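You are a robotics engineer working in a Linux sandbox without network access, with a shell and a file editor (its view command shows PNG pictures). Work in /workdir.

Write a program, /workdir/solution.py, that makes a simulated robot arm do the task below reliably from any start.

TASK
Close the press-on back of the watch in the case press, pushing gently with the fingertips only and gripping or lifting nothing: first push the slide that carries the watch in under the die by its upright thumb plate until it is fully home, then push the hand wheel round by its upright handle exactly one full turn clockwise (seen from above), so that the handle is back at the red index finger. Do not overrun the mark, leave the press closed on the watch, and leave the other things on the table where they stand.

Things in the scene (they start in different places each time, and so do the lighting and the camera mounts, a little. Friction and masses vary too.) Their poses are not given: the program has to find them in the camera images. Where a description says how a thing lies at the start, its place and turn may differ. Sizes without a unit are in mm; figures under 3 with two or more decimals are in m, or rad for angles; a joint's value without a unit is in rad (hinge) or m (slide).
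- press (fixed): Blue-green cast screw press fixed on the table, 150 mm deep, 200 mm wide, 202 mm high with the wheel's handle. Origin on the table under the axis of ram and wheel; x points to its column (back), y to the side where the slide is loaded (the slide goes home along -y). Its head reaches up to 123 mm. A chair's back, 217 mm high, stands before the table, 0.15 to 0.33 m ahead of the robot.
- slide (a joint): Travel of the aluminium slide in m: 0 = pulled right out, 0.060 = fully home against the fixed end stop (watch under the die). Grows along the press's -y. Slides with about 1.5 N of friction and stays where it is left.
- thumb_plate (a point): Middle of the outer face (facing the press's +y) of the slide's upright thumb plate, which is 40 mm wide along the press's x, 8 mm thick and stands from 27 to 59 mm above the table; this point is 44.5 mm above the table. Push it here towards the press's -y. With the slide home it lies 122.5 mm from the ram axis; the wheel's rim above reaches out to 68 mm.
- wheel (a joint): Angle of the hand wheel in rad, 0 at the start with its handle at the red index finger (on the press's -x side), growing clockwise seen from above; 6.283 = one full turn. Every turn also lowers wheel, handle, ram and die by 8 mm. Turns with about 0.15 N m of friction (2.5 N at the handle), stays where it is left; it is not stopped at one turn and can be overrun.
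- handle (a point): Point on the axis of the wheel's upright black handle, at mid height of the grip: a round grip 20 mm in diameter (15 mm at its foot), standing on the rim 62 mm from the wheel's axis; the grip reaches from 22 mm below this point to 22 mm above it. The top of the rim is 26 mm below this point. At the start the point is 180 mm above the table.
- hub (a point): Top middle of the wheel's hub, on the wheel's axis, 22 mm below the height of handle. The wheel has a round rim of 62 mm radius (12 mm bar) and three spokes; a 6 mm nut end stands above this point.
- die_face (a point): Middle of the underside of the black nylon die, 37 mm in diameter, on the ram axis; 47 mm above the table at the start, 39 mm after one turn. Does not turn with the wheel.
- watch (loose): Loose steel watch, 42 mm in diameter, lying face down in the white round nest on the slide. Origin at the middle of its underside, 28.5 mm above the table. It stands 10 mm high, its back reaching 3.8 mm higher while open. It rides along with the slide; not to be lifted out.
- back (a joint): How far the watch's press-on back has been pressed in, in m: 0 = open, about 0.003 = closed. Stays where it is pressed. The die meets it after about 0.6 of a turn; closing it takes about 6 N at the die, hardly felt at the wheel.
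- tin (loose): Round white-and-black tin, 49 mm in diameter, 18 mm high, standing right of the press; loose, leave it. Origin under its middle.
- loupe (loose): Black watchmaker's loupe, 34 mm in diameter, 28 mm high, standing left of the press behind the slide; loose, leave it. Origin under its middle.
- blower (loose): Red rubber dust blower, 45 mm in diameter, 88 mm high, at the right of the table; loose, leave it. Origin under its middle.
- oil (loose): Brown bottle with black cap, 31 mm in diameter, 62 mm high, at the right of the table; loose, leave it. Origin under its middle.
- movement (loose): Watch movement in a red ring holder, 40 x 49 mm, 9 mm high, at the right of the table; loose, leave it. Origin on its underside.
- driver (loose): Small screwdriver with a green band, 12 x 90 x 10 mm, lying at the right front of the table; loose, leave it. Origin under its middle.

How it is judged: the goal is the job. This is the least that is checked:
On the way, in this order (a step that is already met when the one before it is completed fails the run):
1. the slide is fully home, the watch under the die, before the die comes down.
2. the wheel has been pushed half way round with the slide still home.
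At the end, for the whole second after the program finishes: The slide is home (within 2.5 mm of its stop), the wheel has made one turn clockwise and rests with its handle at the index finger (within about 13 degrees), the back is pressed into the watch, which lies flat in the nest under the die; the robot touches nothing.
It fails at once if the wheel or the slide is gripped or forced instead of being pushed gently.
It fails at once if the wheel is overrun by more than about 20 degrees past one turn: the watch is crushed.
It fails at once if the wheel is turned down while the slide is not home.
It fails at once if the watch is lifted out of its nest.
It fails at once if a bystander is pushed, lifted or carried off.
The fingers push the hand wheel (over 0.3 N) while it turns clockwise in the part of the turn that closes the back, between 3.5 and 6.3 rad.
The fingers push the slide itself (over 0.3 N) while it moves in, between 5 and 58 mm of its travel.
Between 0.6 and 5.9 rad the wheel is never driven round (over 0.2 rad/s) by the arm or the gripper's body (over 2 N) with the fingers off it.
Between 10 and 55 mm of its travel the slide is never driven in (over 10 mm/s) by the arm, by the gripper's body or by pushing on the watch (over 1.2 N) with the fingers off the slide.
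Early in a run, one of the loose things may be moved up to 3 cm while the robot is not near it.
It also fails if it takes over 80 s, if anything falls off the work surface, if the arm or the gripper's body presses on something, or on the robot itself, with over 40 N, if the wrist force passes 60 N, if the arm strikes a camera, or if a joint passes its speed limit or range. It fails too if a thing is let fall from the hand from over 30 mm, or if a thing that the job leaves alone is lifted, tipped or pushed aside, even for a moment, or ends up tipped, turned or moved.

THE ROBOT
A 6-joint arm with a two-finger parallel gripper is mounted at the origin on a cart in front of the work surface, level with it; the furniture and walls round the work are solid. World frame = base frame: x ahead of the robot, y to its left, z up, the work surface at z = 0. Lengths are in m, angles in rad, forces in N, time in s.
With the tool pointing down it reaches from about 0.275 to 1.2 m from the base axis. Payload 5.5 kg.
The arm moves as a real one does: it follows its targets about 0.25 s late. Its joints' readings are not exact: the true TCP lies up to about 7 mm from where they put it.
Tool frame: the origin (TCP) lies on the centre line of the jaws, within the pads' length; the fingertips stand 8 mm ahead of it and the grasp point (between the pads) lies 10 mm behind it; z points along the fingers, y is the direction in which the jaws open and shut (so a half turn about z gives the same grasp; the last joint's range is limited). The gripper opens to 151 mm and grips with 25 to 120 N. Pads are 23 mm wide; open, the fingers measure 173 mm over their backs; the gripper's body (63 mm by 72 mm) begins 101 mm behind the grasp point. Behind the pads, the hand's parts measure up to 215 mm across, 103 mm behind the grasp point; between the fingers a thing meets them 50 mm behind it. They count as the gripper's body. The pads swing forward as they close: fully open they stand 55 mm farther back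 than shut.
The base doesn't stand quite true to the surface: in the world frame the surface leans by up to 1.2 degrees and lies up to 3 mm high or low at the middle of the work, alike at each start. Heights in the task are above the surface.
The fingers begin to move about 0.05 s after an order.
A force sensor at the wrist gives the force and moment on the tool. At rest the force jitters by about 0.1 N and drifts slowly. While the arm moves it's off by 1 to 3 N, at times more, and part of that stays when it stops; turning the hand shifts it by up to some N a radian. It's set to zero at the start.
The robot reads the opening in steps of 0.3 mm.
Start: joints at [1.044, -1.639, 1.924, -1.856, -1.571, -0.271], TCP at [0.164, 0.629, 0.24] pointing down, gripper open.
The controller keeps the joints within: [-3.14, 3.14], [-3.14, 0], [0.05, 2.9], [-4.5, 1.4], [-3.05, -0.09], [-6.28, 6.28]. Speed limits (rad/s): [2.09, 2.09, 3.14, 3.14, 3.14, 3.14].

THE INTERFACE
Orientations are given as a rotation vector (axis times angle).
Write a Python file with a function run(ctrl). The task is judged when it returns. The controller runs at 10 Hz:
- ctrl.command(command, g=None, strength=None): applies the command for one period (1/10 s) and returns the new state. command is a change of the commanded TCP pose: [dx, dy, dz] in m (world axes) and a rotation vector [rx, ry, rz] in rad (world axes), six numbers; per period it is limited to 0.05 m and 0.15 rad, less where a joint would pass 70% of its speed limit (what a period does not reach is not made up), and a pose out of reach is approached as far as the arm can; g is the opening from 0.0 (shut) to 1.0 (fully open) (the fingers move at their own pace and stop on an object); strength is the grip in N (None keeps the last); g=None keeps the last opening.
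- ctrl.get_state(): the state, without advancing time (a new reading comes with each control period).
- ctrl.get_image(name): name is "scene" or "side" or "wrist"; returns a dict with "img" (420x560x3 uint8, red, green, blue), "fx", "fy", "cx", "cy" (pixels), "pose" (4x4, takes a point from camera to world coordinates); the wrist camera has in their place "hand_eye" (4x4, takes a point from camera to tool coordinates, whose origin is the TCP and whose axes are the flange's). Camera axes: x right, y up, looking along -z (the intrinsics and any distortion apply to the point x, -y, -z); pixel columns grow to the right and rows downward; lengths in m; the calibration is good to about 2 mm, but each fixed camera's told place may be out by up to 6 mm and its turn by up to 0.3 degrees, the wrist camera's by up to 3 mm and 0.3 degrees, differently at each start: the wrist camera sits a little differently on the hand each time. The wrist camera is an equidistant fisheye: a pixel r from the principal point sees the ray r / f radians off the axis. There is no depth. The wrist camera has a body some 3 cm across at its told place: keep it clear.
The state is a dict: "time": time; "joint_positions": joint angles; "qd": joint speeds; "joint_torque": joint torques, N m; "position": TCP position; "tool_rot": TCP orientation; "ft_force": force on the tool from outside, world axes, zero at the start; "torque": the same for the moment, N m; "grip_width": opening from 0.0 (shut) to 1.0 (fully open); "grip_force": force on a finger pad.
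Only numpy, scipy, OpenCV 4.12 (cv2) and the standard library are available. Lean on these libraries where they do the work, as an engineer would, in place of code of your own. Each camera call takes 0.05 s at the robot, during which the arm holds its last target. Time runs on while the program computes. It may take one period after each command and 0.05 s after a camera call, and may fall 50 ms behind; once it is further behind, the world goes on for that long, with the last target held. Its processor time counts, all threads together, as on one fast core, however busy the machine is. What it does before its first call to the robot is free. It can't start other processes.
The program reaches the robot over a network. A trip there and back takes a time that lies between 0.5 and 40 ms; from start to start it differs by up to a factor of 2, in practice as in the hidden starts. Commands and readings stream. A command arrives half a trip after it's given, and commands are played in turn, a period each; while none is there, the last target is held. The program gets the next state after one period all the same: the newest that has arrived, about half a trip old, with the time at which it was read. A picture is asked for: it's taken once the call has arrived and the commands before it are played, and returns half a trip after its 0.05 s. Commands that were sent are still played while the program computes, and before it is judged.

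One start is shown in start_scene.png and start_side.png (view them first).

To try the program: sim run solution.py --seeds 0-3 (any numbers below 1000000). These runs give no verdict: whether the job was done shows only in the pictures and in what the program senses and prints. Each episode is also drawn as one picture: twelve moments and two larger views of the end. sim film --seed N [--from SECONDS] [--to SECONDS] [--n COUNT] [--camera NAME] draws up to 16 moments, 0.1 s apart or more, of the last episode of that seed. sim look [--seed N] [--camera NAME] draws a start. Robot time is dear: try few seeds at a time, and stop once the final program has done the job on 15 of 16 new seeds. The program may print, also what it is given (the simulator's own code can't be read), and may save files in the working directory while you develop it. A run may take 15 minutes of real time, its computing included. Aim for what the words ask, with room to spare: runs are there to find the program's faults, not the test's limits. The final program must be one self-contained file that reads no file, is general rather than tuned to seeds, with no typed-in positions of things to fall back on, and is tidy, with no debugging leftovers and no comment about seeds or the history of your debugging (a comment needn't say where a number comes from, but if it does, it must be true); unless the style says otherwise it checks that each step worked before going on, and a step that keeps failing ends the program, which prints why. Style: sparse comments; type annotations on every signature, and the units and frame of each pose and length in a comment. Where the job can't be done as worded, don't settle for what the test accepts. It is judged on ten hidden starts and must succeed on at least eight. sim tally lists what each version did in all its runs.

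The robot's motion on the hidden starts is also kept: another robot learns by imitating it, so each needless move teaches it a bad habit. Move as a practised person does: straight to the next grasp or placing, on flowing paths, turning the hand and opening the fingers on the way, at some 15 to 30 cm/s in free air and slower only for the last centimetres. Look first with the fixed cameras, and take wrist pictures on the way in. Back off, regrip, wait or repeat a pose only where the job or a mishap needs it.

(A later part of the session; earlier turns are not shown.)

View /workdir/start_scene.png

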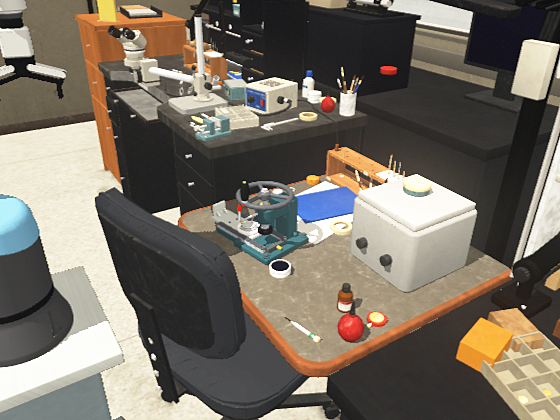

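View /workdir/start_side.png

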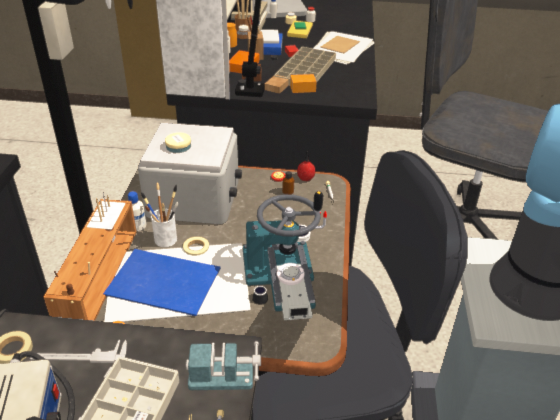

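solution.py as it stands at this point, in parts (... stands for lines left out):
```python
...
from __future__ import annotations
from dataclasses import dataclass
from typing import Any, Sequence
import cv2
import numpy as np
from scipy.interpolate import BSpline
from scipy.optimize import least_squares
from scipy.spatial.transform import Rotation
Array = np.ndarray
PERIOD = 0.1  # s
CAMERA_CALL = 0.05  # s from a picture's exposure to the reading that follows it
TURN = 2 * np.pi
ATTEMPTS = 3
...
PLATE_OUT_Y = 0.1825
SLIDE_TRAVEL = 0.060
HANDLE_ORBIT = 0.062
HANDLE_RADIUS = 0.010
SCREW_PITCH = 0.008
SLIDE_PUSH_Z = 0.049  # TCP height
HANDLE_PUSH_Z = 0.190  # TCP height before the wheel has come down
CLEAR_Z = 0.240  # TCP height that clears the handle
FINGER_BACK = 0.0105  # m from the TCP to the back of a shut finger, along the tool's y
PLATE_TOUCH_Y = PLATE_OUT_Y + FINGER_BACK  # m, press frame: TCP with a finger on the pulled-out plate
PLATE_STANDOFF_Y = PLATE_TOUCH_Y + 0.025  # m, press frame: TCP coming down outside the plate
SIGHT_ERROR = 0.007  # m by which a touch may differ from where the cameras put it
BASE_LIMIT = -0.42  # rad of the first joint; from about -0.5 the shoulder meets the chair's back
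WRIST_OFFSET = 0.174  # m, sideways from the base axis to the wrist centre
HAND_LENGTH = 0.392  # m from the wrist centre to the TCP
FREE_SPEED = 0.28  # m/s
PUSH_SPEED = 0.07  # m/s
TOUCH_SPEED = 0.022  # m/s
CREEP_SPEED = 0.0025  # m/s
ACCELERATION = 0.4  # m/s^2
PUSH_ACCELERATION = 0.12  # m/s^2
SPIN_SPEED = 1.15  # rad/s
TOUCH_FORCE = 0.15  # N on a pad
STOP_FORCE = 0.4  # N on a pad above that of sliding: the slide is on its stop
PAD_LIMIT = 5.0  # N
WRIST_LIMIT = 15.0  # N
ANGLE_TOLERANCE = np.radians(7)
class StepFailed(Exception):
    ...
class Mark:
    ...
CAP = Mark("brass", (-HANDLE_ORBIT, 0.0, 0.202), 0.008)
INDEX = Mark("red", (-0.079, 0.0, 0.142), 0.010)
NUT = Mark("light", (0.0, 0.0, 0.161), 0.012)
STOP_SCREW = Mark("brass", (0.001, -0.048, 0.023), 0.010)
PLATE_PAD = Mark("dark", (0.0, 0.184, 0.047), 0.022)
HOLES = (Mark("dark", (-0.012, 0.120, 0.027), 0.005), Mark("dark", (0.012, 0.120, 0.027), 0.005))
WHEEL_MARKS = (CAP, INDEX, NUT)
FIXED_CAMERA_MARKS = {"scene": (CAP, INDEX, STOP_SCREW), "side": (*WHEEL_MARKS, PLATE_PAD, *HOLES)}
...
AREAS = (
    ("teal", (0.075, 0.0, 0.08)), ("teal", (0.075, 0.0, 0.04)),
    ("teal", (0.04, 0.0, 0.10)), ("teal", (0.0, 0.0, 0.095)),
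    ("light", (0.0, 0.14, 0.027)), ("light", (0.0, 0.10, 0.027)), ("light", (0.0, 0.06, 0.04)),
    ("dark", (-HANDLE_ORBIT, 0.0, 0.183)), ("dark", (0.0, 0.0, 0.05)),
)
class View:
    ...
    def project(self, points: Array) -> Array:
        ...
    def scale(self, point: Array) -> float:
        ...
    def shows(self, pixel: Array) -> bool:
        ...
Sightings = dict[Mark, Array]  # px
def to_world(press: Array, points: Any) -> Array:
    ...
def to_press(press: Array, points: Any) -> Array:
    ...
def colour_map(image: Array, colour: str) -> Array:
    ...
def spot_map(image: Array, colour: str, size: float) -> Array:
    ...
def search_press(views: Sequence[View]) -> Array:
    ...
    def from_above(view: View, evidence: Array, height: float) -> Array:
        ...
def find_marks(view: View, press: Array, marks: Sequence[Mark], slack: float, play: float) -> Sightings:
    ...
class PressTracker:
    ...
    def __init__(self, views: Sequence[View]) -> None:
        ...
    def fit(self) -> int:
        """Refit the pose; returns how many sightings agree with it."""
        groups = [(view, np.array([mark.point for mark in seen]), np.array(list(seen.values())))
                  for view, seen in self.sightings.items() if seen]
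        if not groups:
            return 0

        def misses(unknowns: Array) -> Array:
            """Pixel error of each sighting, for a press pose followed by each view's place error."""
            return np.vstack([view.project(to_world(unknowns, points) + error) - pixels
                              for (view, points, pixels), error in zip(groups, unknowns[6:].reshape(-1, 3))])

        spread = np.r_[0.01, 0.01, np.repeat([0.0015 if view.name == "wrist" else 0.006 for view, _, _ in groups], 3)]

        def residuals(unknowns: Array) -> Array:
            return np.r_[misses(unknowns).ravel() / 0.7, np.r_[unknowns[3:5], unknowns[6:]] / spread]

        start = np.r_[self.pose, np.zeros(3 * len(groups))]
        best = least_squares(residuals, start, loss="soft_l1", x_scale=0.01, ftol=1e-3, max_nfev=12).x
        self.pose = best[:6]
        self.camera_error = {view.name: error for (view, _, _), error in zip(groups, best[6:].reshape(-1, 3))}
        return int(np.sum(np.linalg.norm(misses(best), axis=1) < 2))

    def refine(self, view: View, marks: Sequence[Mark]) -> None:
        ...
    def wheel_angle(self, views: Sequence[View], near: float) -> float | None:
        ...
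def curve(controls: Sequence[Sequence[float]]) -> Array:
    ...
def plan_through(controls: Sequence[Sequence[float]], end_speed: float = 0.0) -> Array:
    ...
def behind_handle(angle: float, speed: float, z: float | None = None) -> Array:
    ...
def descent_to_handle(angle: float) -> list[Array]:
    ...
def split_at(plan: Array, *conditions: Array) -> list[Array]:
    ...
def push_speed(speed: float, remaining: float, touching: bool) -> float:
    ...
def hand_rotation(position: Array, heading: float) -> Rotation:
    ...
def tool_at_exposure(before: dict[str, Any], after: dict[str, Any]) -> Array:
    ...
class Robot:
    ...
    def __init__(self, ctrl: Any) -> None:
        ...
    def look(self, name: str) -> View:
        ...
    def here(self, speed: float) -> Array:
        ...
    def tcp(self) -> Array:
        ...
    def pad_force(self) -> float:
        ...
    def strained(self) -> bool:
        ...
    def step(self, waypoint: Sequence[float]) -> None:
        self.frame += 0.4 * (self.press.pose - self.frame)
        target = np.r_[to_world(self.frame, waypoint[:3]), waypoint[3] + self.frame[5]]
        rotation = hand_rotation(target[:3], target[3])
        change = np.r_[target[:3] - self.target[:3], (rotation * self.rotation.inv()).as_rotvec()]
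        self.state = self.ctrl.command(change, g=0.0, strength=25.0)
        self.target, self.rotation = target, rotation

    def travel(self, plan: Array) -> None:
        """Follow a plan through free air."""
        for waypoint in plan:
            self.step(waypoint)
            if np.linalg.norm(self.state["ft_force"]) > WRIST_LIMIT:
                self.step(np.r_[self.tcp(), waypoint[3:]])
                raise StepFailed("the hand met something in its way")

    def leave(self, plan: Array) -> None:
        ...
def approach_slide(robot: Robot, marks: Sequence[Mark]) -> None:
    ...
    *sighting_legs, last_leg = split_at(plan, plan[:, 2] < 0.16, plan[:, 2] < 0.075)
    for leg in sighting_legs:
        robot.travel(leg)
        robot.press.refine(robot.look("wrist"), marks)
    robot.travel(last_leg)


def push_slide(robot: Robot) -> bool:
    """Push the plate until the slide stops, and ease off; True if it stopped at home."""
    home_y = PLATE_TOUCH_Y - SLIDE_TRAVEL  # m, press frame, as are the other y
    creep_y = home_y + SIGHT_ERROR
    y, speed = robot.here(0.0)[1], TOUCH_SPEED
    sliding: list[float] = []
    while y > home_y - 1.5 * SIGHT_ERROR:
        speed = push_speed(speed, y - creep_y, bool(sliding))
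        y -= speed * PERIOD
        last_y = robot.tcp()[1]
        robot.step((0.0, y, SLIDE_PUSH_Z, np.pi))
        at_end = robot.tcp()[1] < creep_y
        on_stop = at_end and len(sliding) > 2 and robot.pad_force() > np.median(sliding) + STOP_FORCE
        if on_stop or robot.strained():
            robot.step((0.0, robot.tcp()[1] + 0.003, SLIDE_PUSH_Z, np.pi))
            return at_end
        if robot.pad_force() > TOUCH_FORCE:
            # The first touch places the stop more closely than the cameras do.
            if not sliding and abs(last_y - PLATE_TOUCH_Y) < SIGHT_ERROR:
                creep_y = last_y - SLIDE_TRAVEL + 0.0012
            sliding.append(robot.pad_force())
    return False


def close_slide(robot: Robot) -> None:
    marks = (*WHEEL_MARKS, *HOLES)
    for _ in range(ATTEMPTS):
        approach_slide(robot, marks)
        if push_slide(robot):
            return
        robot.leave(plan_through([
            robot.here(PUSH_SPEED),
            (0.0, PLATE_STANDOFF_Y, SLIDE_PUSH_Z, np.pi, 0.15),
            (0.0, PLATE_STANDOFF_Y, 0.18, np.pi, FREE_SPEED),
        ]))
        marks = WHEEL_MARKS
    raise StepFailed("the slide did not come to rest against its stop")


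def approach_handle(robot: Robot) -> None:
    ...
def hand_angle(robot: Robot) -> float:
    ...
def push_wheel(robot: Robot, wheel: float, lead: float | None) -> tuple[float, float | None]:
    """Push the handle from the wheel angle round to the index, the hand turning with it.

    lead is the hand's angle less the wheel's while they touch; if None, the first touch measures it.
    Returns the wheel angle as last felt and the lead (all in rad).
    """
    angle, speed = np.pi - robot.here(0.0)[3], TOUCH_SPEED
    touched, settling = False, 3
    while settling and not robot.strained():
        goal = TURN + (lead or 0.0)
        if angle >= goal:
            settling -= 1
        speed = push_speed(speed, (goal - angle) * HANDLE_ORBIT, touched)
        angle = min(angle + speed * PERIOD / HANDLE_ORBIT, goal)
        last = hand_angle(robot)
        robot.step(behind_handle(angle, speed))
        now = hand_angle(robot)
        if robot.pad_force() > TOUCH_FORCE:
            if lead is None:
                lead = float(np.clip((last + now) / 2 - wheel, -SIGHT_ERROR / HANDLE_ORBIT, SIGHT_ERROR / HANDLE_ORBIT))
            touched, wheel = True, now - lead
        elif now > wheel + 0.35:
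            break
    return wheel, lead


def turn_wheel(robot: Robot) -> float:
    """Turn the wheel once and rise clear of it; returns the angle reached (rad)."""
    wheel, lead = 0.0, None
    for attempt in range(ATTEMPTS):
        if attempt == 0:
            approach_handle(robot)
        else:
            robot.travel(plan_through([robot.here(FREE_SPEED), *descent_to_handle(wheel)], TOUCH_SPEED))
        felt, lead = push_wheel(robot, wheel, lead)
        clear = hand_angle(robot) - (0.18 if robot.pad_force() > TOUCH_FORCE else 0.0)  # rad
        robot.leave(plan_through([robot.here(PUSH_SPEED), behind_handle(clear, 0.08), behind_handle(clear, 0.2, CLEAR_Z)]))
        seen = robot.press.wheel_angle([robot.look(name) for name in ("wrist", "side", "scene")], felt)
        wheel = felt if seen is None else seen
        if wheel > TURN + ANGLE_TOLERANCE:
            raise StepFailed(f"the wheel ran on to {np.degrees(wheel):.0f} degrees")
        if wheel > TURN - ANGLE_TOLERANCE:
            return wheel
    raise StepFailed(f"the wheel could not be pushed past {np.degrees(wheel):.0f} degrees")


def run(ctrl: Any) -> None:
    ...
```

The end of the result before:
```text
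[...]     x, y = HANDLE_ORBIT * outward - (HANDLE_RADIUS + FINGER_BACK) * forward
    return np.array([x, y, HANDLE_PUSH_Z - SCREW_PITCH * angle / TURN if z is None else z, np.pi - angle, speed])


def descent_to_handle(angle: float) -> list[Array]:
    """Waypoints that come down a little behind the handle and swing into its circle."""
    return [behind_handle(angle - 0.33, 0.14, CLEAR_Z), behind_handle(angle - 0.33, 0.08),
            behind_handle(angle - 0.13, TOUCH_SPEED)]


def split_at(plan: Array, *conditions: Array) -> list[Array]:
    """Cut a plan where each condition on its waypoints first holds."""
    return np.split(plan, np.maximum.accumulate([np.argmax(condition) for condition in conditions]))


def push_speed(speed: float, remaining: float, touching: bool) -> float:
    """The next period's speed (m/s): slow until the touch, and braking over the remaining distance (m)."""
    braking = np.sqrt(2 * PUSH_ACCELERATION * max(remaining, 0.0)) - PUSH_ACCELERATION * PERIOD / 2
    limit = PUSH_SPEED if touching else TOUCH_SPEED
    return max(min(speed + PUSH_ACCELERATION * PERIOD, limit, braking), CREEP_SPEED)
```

```bash
cd /workdir; cat > edit.py <<'E'
s=open('solution.py').read()
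def rep(a,b):
    global s
    assert s.count(a)==1,a
    s=s.replace(a,b)
rep("def push_slide(robot: Robot) -> bool:","def push_slide(robot: Robot, pulled_out: bool) -> bool:")
rep("""            # The first touch places the stop more closely than the cameras do.
            if not sliding and abs(""","""            # The first touch on the pulled-out slide places the stop more closely than the cameras do.
            if pulled_out and not sliding and abs(""")
rep("""    marks = (*WHEEL_MARKS, *HOLES)
    for _ in range(ATTEMPTS):
        approach_slide(robot, marks)
        if push_slide(robot):
""","""    for attempt in range(ATTEMPTS):
        pulled_out = attempt == 0
        approach_slide(robot, (*WHEEL_MARKS, *HOLES) if pulled_out else WHEEL_MARKS)
        if push_slide(robot, pulled_out):
""")
rep("        marks = WHEEL_MARKS\n","")
rep("""                lead = float(np.clip((last + now) / 2 - wheel, -SIGHT_ERROR / HANDLE_ORBIT, SIGHT_ERROR / HANDLE_ORBIT))
""","""                limit = SIGHT_ERROR / HANDLE_ORBIT
                lead = float(np.clip((last + now) / 2 - wheel, -limit, limit))
""")
rep("""        robot.leave(plan_through([robot.here(PUSH_SPEED), behind_handle(clear, 0.08), behind_handle(clear, 0.2, CLEAR_Z)]))
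        seen = robot.press.wheel_angle([robot.look(name) for name in ("wrist", "side", "scene")], felt)
""","""        robot.leave(plan_through([
            robot.here(PUSH_SPEED), behind_handle(clear, 0.08), behind_handle(clear, 0.2, CLEAR_Z)]))
        views = [robot.look(name) for name in ("wrist", "side", "scene")]
        if lead is None:  # the handle was missed
            robot.press.refine(views[0], WHEEL_MARKS)
        seen = robot.press.wheel_angle(views, felt)
""")
rep("touched, settling = False, 3\n","touched, settling = False, 3  # periods for the arm to catch up at the goal\n")
rep("""        spread = np.r_[0.01, 0.01, np.repeat([0.0015 if view.name == "wrist" else 0.006 for view, _, _ in groups], 3)]
""","""        place_spreads = [0.0015 if view.name == "wrist" else 0.006 for view, _, _ in groups]  # m
        spread = np.r_[0.01, 0.01, np.repeat(place_spreads, 3)]  # the press's lean (rad) comes first
""")
rep("""        at_end = robot""","""        at_end = robot""")
rep("""        elif now > wheel + 0.35:
""","""        elif now > wheel + 0.35:  # the finger has missed or lost the handle
""")
open('solution.py','w').write(s)
E
python3 edit.py; awk 'length>120' solution.py
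cat solution.py rec.txt > dev.py; cat >> dev.py <<'E'
_st=Robot.strained;_done=set()
def _fault(self):
    p=self.tcp()
    for k,c in (('s',p[2]<.06 and p[1]<.165),('w',p[2]>.15 and p[0]>.05 and p[1]<-.01)):
        if c and k not in _done: _done.add(k);return True
    return _st(self)
Robot.strained=_fault
E
sim run dev.py --seeds 6
```

View /workdir/pics/part_0_5.png

```text
seed 6: ran (29.55 s, 0.14 s of it while the program computed)
  peaks (forces smoothed over 0.04 s; joint_speed as a share of its limit): {'wrist_N': 5.08, 'joint_speed': 0.53}
  printed:
    slide False [0.0001 0.1551 0.0489] t 5.2 [ 0.5712  0.0172  0.0107  0.0086 -0.0002  0.4321]
    slide True [0.     0.1315 0.0489] t 14.7 [ 0.571   0.0173  0.0109  0.0079 -0.0017  0.4316]
    felt/lead [215.3879  -1.672 ] [3, 6, 4, 3, 3, 2, 2, 2] [ 0.5711  0.0168  0.0105  0.012  -0.0011  0.4329]
    seen 225.70118324099263
    felt/lead [359.2054  -1.672 ] [3, 6, 4, 3, 3, 2, 2, 2] [ 0.5711  0.0168  0.0105  0.012  -0.0011  0.4329]
    seen 359.49183623323717
    Done: the slide is home and the wheel stands at 359 degrees.
    q1min -0.391 contacts [(4.5, 9, 0.8, 0.9), (10.5, 43, 0.8, 2.3), (17.9, 40, 1.3, 1.7), (24.4, 30, 1.7, 1.8)]
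    /workdir/logs/706_8582.pkl
seed 6 drawn, picture: /workdir/pics/film_21_6.png
1 run
```

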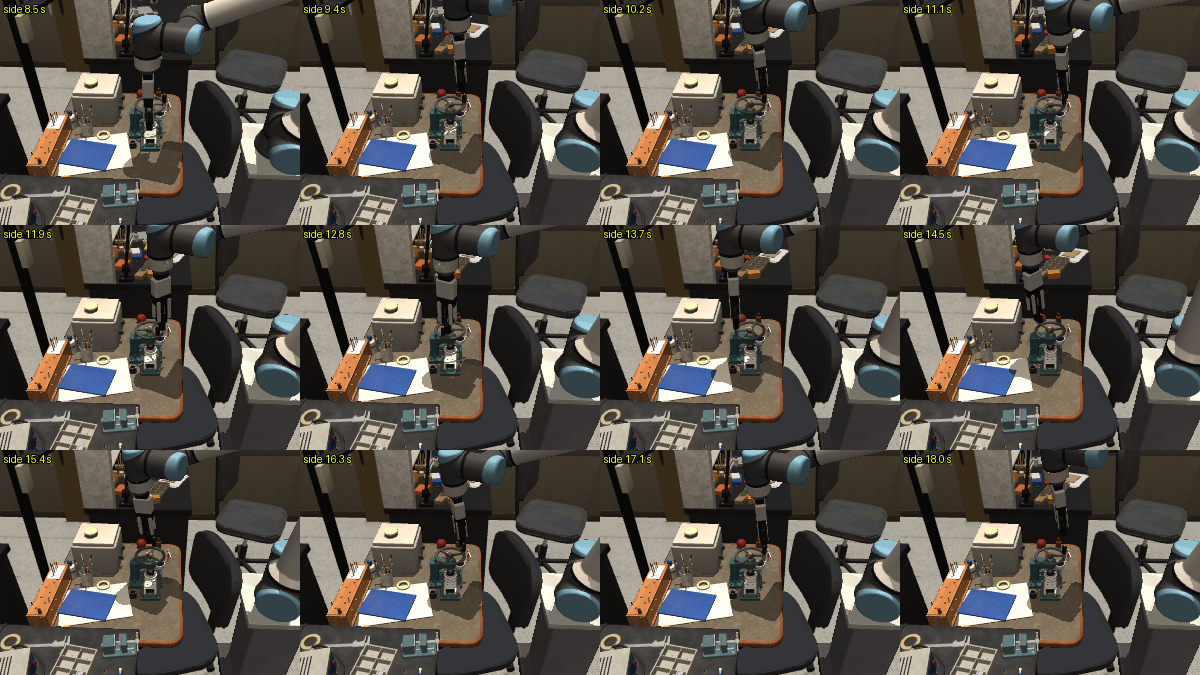

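```bash
cd /workdir; cat > edit.py <<'E'
s=open('solution.py').read()
def rep(a,b):
    global s
    assert s.count(a)==1,a
    s=s.replace(a,b)
rep('''    def travel(self''','''    def halt(self) -> None:
        """Pull the target back to where the lagging arm is."""
        self.step(np.r_[self.tcp(), self.here(0.0)[3]])

    def travel(self''')
rep("self.step(np.r_[self.tcp(), waypoint[3:]])","self.halt()")
rep("while settling and not robot.strained():","while settling:")
rep('''        now = hand_angle(robot)
''','''        now = hand_angle(robot)
        if robot.strained():
            robot.halt()
            break
''')
open('solution.py','w').write(s)
E
python3 edit.py; sim run solution.py --seeds 100-105 | grep -v drawn; sed -n 365,560p solution.py
```

```text
seed 100: ran (19.12 s, 0.15 s of it while the program computed)
  peaks (forces smoothed over 0.04 s; joint_speed as a share of its limit): {'wrist_N': 5.09, 'joint_speed': 0.51}
  printed:
    Done: the slide is home and the wheel stands at 360 degrees.
seed 101: ran (19.02 s, 0.15 s of it while the program computed)
  peaks (forces smoothed over 0.04 s; joint_speed as a share of its limit): {'wrist_N': 5.4, 'joint_speed': 0.51}
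  printed:
    Done: the slide is home and the wheel stands at 359 degrees.
seed 102: ran (19.0 s, 0.17 s of it while the program computed)
  peaks (forces smoothed over 0.04 s; joint_speed as a share of its limit): {'wrist_N': 4.96, 'joint_speed': 0.52}
  printed:
    Done: the slide is home and the wheel stands at 359 degrees.
seed 103: ran (19.48 s, 0.17 s of it while the program computed)
  peaks (forces smoothed over 0.04 s; joint_speed as a share of its limit): {'wrist_N': 5.38, 'joint_speed': 0.52}
  printed:
    Done: the slide is home and the wheel stands at 360 degrees.
seed 104: ran (18.72 s, 0.15 s of it while the program computed)
  peaks (forces smoothed over 0.04 s; joint_speed as a share of its limit): {'wrist_N': 4.79, 'joint_speed': 0.5}
  printed:
    Done: the slide is home and the wheel stands at 359 degrees.
seed 105: ran (18.95 s, 0.16 s of it while the program computed)
  peaks (forces smoothed over 0.04 s; joint_speed as a share of its limit): {'wrist_N': 5.13, 'joint_speed': 0.51}
  printed:
    Done: the slide is home and the wheel stands at 359 degrees.
6 run
        self.target = np.r_[self.state["position"], np.arctan2(tool_x[1], tool_x[0])]  # m and rad, world frame

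    def look(self, name: str) -> View:
        before = self.state
        shot = self.ctrl.get_image(name)
        self.state = self.ctrl.get_state()
        view = View(name, shot["img"], np.array([shot["fx"], shot["fy"]]), np.array([shot["cx"], shot["cy"]]),
                    np.array(shot["hand_eye" if name == "wrist" else "pose"]))
        if name == "wrist":
            # Left and right of the hand and its tip (m, tool frame), while the view's pose is still hand_eye.
            outline = view.project(np.array([(0.012, -0.045, 0.008), (0.012, 0.075, 0.008), (0.015, 0.0, 0.008)]))
            view.hidden = (outline[0, 0], outline[1, 0], outline[2, 1])
            view.pose = tool_at_exposure(before, self.state) @ view.pose
        return view

    def here(self, speed: float) -> Array:
        """The waypoint last commanded."""
        return np.r_[to_press(self.frame, self.target[:3]), self.target[3] - self.frame[5], speed]

    def tcp(self) -> Array:
        """Measured TCP (m, press frame)."""
        return to_press(self.frame, self.state["position"])

    def pad_force(self) -> float:
        return float(self.state["grip_force"])

    def strained(self) -> bool:
        return self.pad_force() > PAD_LIMIT or np.linalg.norm(self.state["ft_force"]) > WRIST_LIMIT

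    def step(self, waypoint: Sequence[float]) -> None:
        self.frame += 0.4 * (self.press.pose - self.frame)
        target = np.r_[to_world(self.frame, waypoint[:3]), waypoint[3] + self.frame[5]]
        rotation = hand_rotation(target[:3], target[3])
        change = np.r_[target[:3] - self.target[:3], (rotation * self.rotation.inv()).as_rotvec()]
        self.state = self.ctrl.command(change, g=0.0, strength=25.0)
        self.target, self.rotation = target, rotation

    def halt(self) -> None:
        """Pull the target back to where the lagging arm is."""
        self.step(np.r_[self.tcp(), self.here(0.0)[3]])

    def travel(self, plan: Array) -> None:
        """Follow a plan through free air."""
        for waypoint in plan:
            self.step(waypoint)
            if np.linalg.norm(self.state["ft_force"]) > WRIST_LIMIT:
                self.halt()
                raise StepFailed("the hand met something in its way")

    def leave(self, plan: Array) -> None:
        """Follow a plan that leads away from a contact."""
        for waypoint in plan:
            self.step(waypoint)


def approach_slide(robot: Robot, marks: Sequence[Mark]) -> None:
    """Come down outside the thumb plate, sighting the press on the way, and swing in towards it."""
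    start = robot.here(FREE_SPEED)
    plan = plan_through([
        start,
        (0.0, PLATE_STANDOFF_Y, start[2], np.pi, FREE_SPEED),
        (0.0, PLATE_STANDOFF_Y, 0.11, np.pi, 0.22),
        (0.0, PLATE_STANDOFF_Y - 0.003, SLIDE_PUSH_Z, np.pi, 0.07),
        (0.0, PLATE_TOUCH_Y + 0.005, SLIDE_PUSH_Z, np.pi, TOUCH_SPEED),
    ], TOUCH_SPEED)
    *sighting_legs, last_leg = split_at(plan, plan[:, 2] < 0.16, plan[:, 2] < 0.075)
    for leg in sighting_legs:
        robot.travel(leg)
        robot.press.refine(robot.look("wrist"), marks)
    robot.travel(last_leg)


def push_slide(robot: Robot, pulled_out: bool) -> bool:
    """Push the plate until the slide stops, and ease off; True if it stopped at home."""
    home_y = PLATE_TOUCH_Y - SLIDE_TRAVEL  # m, press frame, as are the other y
    creep_y = home_y + SIGHT_ERROR
    y, speed = robot.here(0.0)[1], TOUCH_SPEED
    sliding: list[float] = []
    while y > home_y - 1.5 * SIGHT_ERROR:
        speed = push_speed(speed, y - creep_y, bool(sliding))
        y -= speed * PERIOD
        last_y = robot.tcp()[1]
        robot.step((0.0, y, SLIDE_PUSH_Z, np.pi))
        at_end = robot.tcp()[1] < creep_y
        on_stop = at_end and len(sliding) > 2 and robot.pad_force() > np.median(sliding) + STOP_FORCE
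        if on_stop or robot.strained():
            robot.step((0.0, robot.tcp()[1] + 0.003, SLIDE_PUSH_Z, np.pi))
            return at_end
        if robot.pad_force() > TOUCH_FORCE:
            # The first touch on the pulled-out slide places the stop more closely than the cameras do.
            if pulled_out and not sliding and abs(last_y - PLATE_TOUCH_Y) < SIGHT_ERROR:
                creep_y = last_y - SLIDE_TRAVEL + 0.0012
            sliding.append(robot.pad_force())
    return False


def close_slide(robot: Robot) -> None:
    for attempt in range(ATTEMPTS):
        pulled_out = attempt == 0
        approach_slide(robot, (*WHEEL_MARKS, *HOLES) if pulled_out else WHEEL_MARKS)
        if push_slide(robot, pulled_out):
            return
        robot.leave(plan_through([
            robot.here(PUSH_SPEED),
            (0.0, PLATE_STANDOFF_Y, SLIDE_PUSH_Z, np.pi, 0.15),
            (0.0, PLATE_STANDOFF_Y, 0.18, np.pi, FREE_SPEED),
        ]))
    raise StepFailed("the slide did not come to rest against its stop")


def approach_handle(robot: Robot) -> None:
    """Rise from the thumb plate and pass over the handle to its far side, sighting the wheel on the way."""
    start = robot.here(PUSH_SPEED)
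    y = start[1] + 0.010  # m, press frame
    plan = plan_through([
        start,
        (0.0, y, SLIDE_PUSH_Z, np.pi, 0.10),
        (0.0, y, 0.13, np.pi, FREE_SPEED),
        (0.0, y - 0.005, CLEAR_Z, np.pi, FREE_SPEED),
        (-0.055, 0.02, CLEAR_Z, np.pi, FREE_SPEED),
        *descent_to_handle(0.0),
    ], TOUCH_SPEED)
    *sighting_legs, last_leg = split_at(plan, plan[:, 1] < 0.07, plan[:, 1] < -0.03)
    for leg in sighting_legs:
        robot.travel(leg)
        robot.press.refine(robot.look("wrist"), WHEEL_MARKS)
    robot.travel(last_leg)


def hand_angle(robot: Robot) -> float:
    """The wheel angle (rad) whose behind_handle waypoint the measured TCP has reached."""
    commanded = np.pi - robot.here(0.0)[3]
    now, due = robot.tcp(), behind_handle(commanded, 0.0)
    return commanded - float(np.angle(complex(*now[:2]) / complex(*due[:2])))


def push_wheel(robot: Robot, wheel: float, lead: float | None) -> tuple[float, float | None]:
    """Push the handle from the wheel angle round to the index, the hand turning with it.

    lead is the hand's angle less the wheel's while they touch; if None, the first touch measures it.
    Returns the wheel angle as last felt and the lead (all in rad).
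    """
    angle, speed = np.pi - robot.here(0.0)[3], TOUCH_SPEED
    touched, settling = False, 3  # periods for the arm to catch up at the goal
    while settling:
        goal = TURN + (lead or 0.0)
        if angle >= goal:
            settling -= 1
        speed = push_speed(speed, (goal - angle) * HANDLE_ORBIT, touched)
        angle = min(angle + speed * PERIOD / HANDLE_ORBIT, goal)
        last = hand_angle(robot)
        robot.step(behind_handle(angle, speed))
        now = hand_angle(robot)
        if robot.strained():
            robot.halt()
            break
        if robot.pad_force() > TOUCH_FORCE:
            if lead is None:
                limit = SIGHT_ERROR / HANDLE_ORBIT
                lead = float(np.clip((last + now) / 2 - wheel, -limit, limit))
            touched, wheel = True, now - lead
        elif now > wheel + 0.35:  # the finger has missed or lost the handle
            break
    return wheel, lead


def turn_wheel(robot: Robot) -> float:
    """Turn the wheel once and rise clear of it; returns the angle reached (rad)."""
    wheel, lead = 0.0, None
    for attempt in range(ATTEMPTS):
        if attempt == 0:
            approach_handle(robot)
        else:
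            robot.travel(plan_through([robot.here(FREE_SPEED), *descent_to_handle(wheel)], TOUCH_SPEED))
        felt, lead = push_wheel(robot, wheel, lead)
        clear = hand_angle(robot) - (0.18 if robot.pad_force() > TOUCH_FORCE else 0.0)  # rad
        robot.leave(plan_through([
            robot.here(PUSH_SPEED), behind_handle(clear, 0.08), behind_handle(clear, 0.2, CLEAR_Z)]))
        views = [robot.look(name) for name in ("wrist", "side", "scene")]
        if lead is None:  # the handle was missed
            robot.press.refine(views[0], WHEEL_MARKS)
        seen = robot.press.wheel_angle(views, felt)
        wheel = felt if seen is None else seen
        if wheel > TURN + ANGLE_TOLERANCE:
            raise StepFailed(f"the wheel ran on to {np.degrees(wheel):.0f} degrees")
        if wheel > TURN - ANGLE_TOLERANCE:
            return wheel
    raise StepFailed(f"the wheel could not be pushed past {np.degrees(wheel):.0f} degrees")


def run(ctrl: Any) -> None:
    cv2.setNumThreads(1)
    try:
        robot = Robot(ctrl)
        close_slide(robot)
        angle = turn_wheel(robot)
```

```bash
cd /workdir; sim run solution.py --seeds 106-110 | grep -v printed; sim run solution.py --seeds 111-115 | grep -v printed; sim tally
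```

```text
seed 106: ran (19.36 s, 0.17 s of it while the program computed)
  peaks (forces smoothed over 0.04 s; joint_speed as a share of its limit): {'wrist_N': 5.33, 'joint_speed': 0.52}
    Done: the slide is home and the wheel stands at 361 degrees.
seed 107: ran (19.21 s, 0.17 s of it while the program computed)
  peaks (forces smoothed over 0.04 s; joint_speed as a share of its limit): {'wrist_N': 5.1, 'joint_speed': 0.5}
    Done: the slide is home and the wheel stands at 358 degrees.
seed 108: ran (19.15 s, 0.17 s of it while the program computed)
  peaks (forces smoothed over 0.04 s; joint_speed as a share of its limit): {'wrist_N': 4.98, 'joint_speed': 0.5}
    Done: the slide is home and the wheel stands at 359 degrees.
seed 109: ran (18.72 s, 0.17 s of it while the program computed)
  peaks (forces smoothed over 0.04 s; joint_speed as a share of its limit): {'wrist_N': 5.28, 'joint_speed': 0.54}
    Done: the slide is home and the wheel stands at 359 degrees.
seed 110: ran (19.55 s, 0.14 s of it while the program computed)
  peaks (forces smoothed over 0.04 s; joint_speed as a share of its limit): {'wrist_N': 5.19, 'joint_speed': 0.52}
    Done: the slide is home and the wheel stands at 359 degrees.
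seed 106 drawn, picture: /workdir/pics/film_32_106.png
seed 107 drawn, picture: /workdir/pics/film_32_107.png
seed 108 drawn, picture: /workdir/pics/film_32_108.png
seed 109 drawn, picture: /workdir/pics/film_32_109.png
seed 110 drawn, picture: /workdir/pics/film_32_110.png
5 run
seed 111: ran (19.0 s, 0.17 s of it while the program computed)
  peaks (forces smoothed over 0.04 s; joint_speed as a share of its limit): {'wrist_N': 4.67, 'joint_speed': 0.5}
    Done: the slide is home and the wheel stands at 359 degrees.
seed 112: ran (18.79 s, 0.16 s of it while the program computed)
  peaks (forces smoothed over 0.04 s; joint_speed as a share of its limit): {'wrist_N': 5.15, 'joint_speed': 0.54}
    Done: the slide is home and the wheel stands at 359 degrees.
seed 113: ran (19.39 s, 0.17 s of it while the program computed)
  peaks (forces smoothed over 0.04 s; joint_speed as a share of its limit): {'wrist_N': 5.06, 'joint_speed': 0.51}
    Done: the slide is home and the wheel stands at 360 degrees.
seed 114: ran (18.9 s, 0.17 s of it while the program computed)
  peaks (forces smoothed over 0.04 s; joint_speed as a share of its limit): {'wrist_N': 4.83, 'joint_speed': 0.48}
    Done: the slide is home and the wheel stands at 359 degrees.
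seed 115: ran (18.92 s, 0.14 s of it while the program computed)
  peaks (forces smoothed over 0.04 s; joint_speed as a share of its limit): {'wrist_N': 4.79, 'joint_speed': 0.52}
    Done: the slide is home and the wheel stands at 361 degrees.
seed 111 drawn, picture: /workdir/pics/film_37_111.png
seed 112 drawn, picture: /workdir/pics/film_37_112.png
seed 113 drawn, picture: /workdir/pics/film_37_113.png
seed 114 drawn, picture: /workdir/pics/film_37_114.png
seed 115 drawn, picture: /workdir/pics/film_37_115.png
5 run
version 1, grab.py: 2 runs, on seeds 0-1; peak wrist force 0 N, highest fall 0 mm, largest shift of a thing to be left alone 0 mm
version 2, grab.py: 8 runs, on seeds 2-9; peak wrist force 0 N, highest fall 0 mm, largest shift of a thing to be left alone 0 mm
version 3, ex.py: 1 runs, on seeds 0; peak wrist force 1 N, highest fall 0 mm, largest shift of a thing to be left alone 0 mm
version 4, dev.py: 2 runs, on seeds 0-1; peak wrist force 19 N, highest fall 0 mm, largest shift of a thing to be left alone 0 mm
version 5, dev.py: 3 runs, on seeds 2-4; peak wrist force 4 N, highest fall 0 mm, largest shift of a thing to be left alone 0 mm
version 6, dev.py: 4 runs, on seeds 2-3,5,8; peak wrist force 5 N, highest fall 0 mm, largest shift of a thing to be left alone 0 mm
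version 7, dev.py: 1 runs, on seeds 6; peak wrist force 5 N, highest fall 0 mm, largest shift of a thing to be left alone 0 mm
version 8, solution.py as it stands: 16 runs, on seeds 100-115; peak wrist force 5 N, highest fall 0 mm, largest shift of a thing to be left alone 0 mm
```

```bash
cd /workdir; python3 - <<'E'
import glob,cv2,numpy as np
T=[]
for s in range(100,116):
    im=cv2.imread(glob.glob(f'pics/film_*_{s}.png')[0])[845:1045,790:990]
    im=cv2.resize((255*(im/255)**.7).astype('u1'),None,fx=2.2,fy=2.2,interpolation=cv2.INTER_CUBIC);cv2.putText(im,str(s),(5,25),0,.8,(0,255,255),2);T.append(im)
cv2.imwrite('v.png',np.vstack([np.hstack(T[i:i+4]) for i in range(0,16,4)]))
E
rm -f edit.py dev.py; grep -n -i "seed\|open(\|pickle" solution.py
```

View /workdir/v.png

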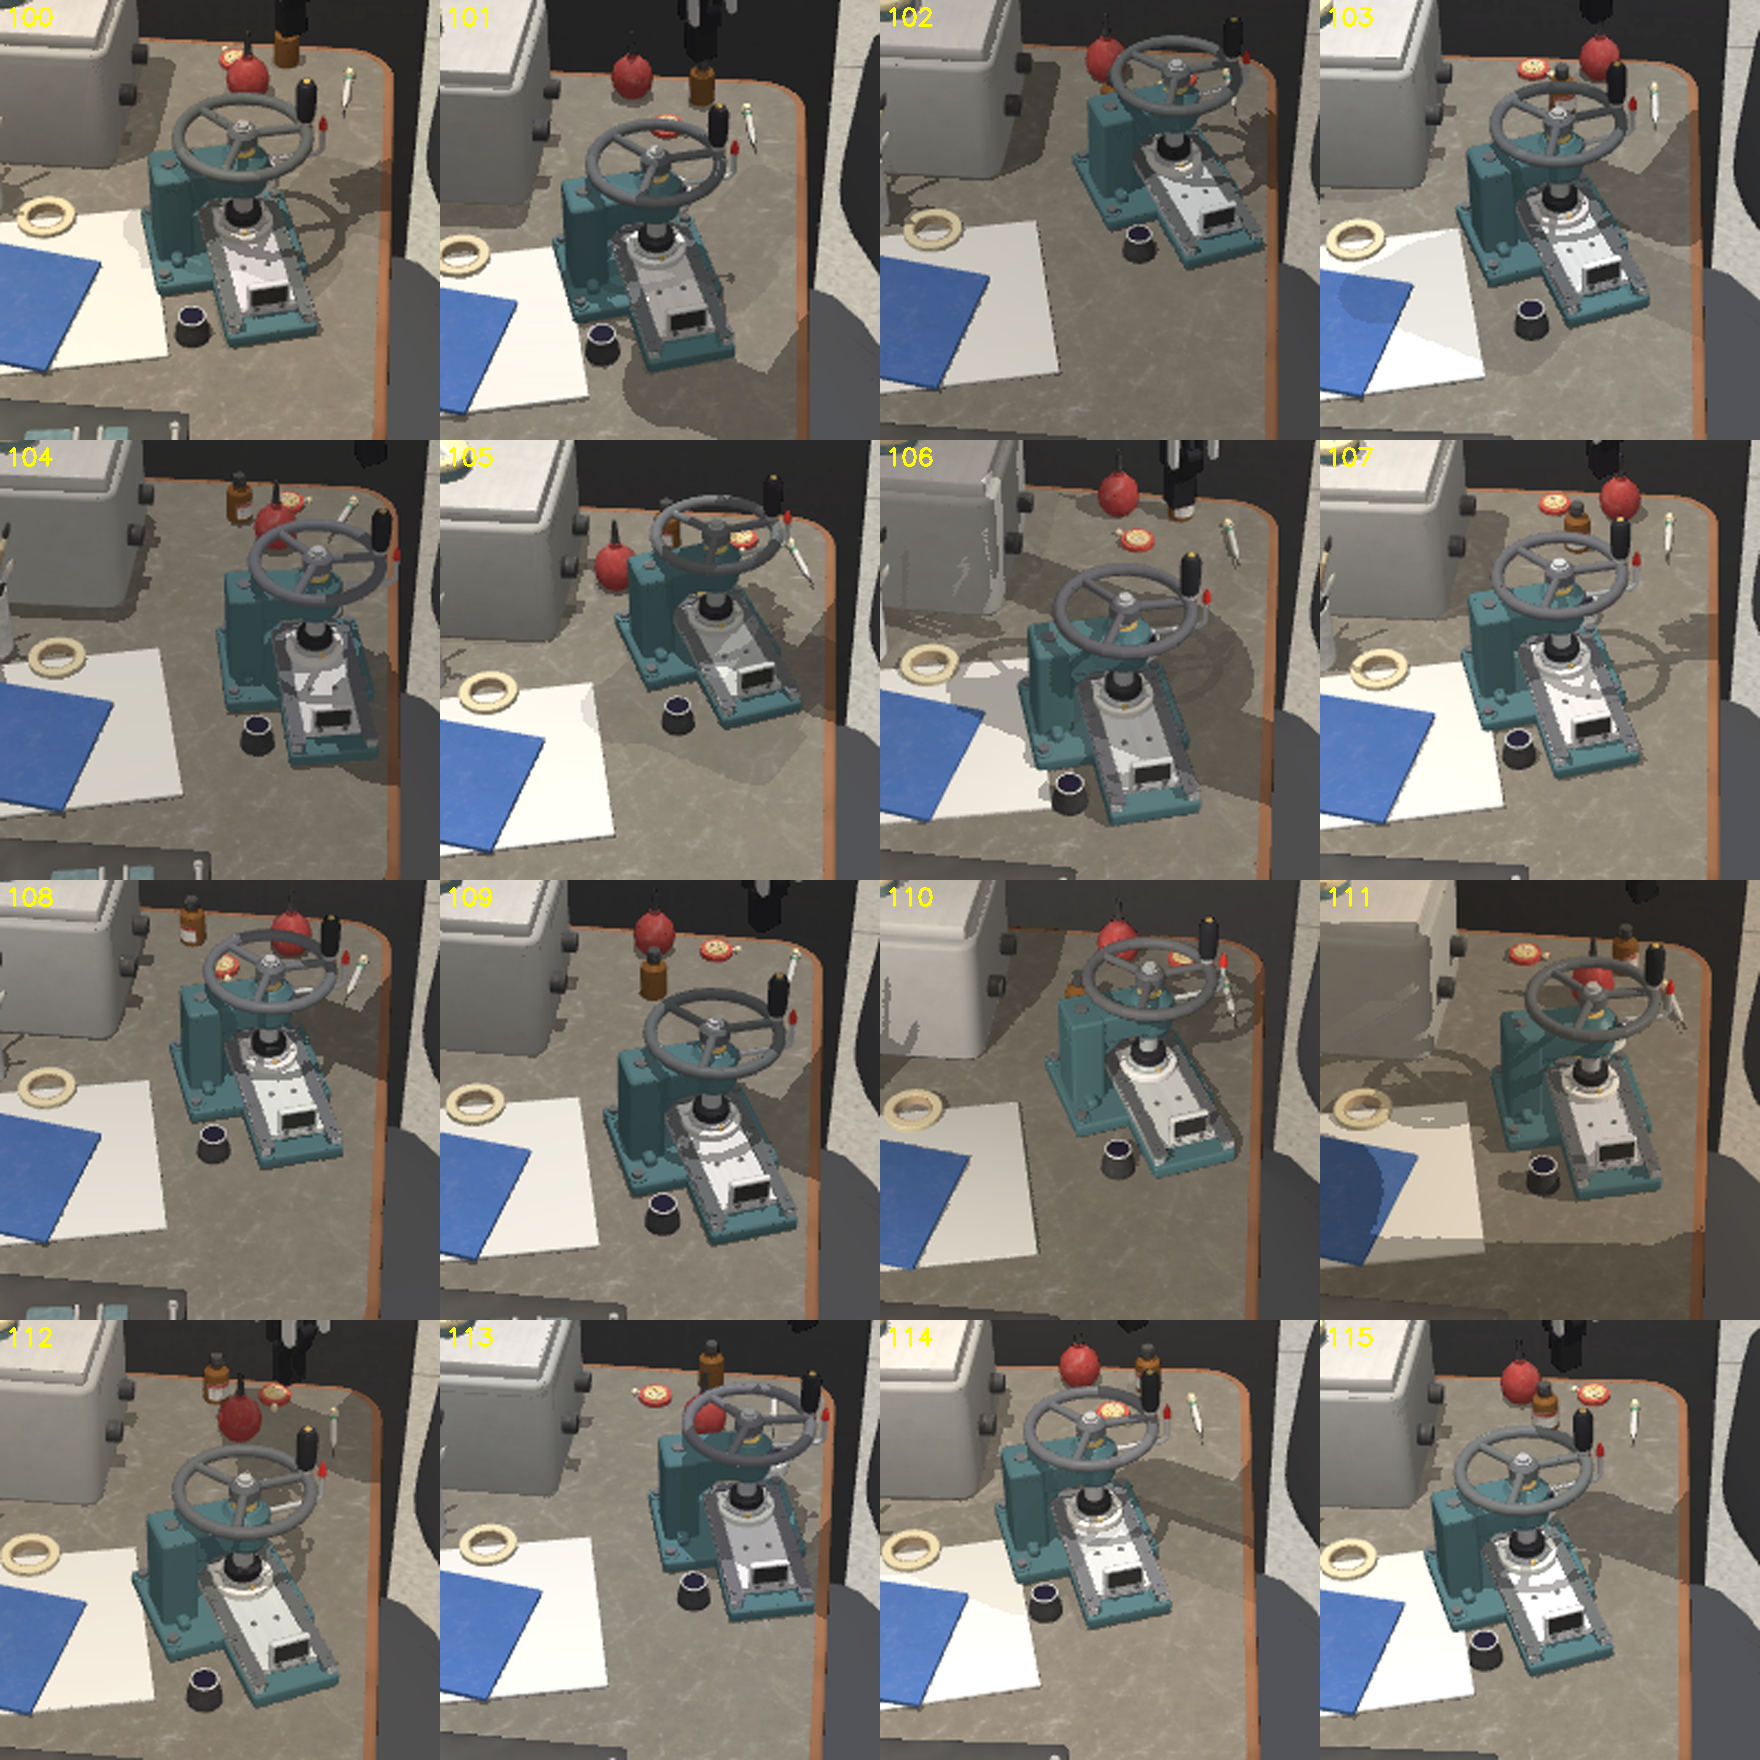

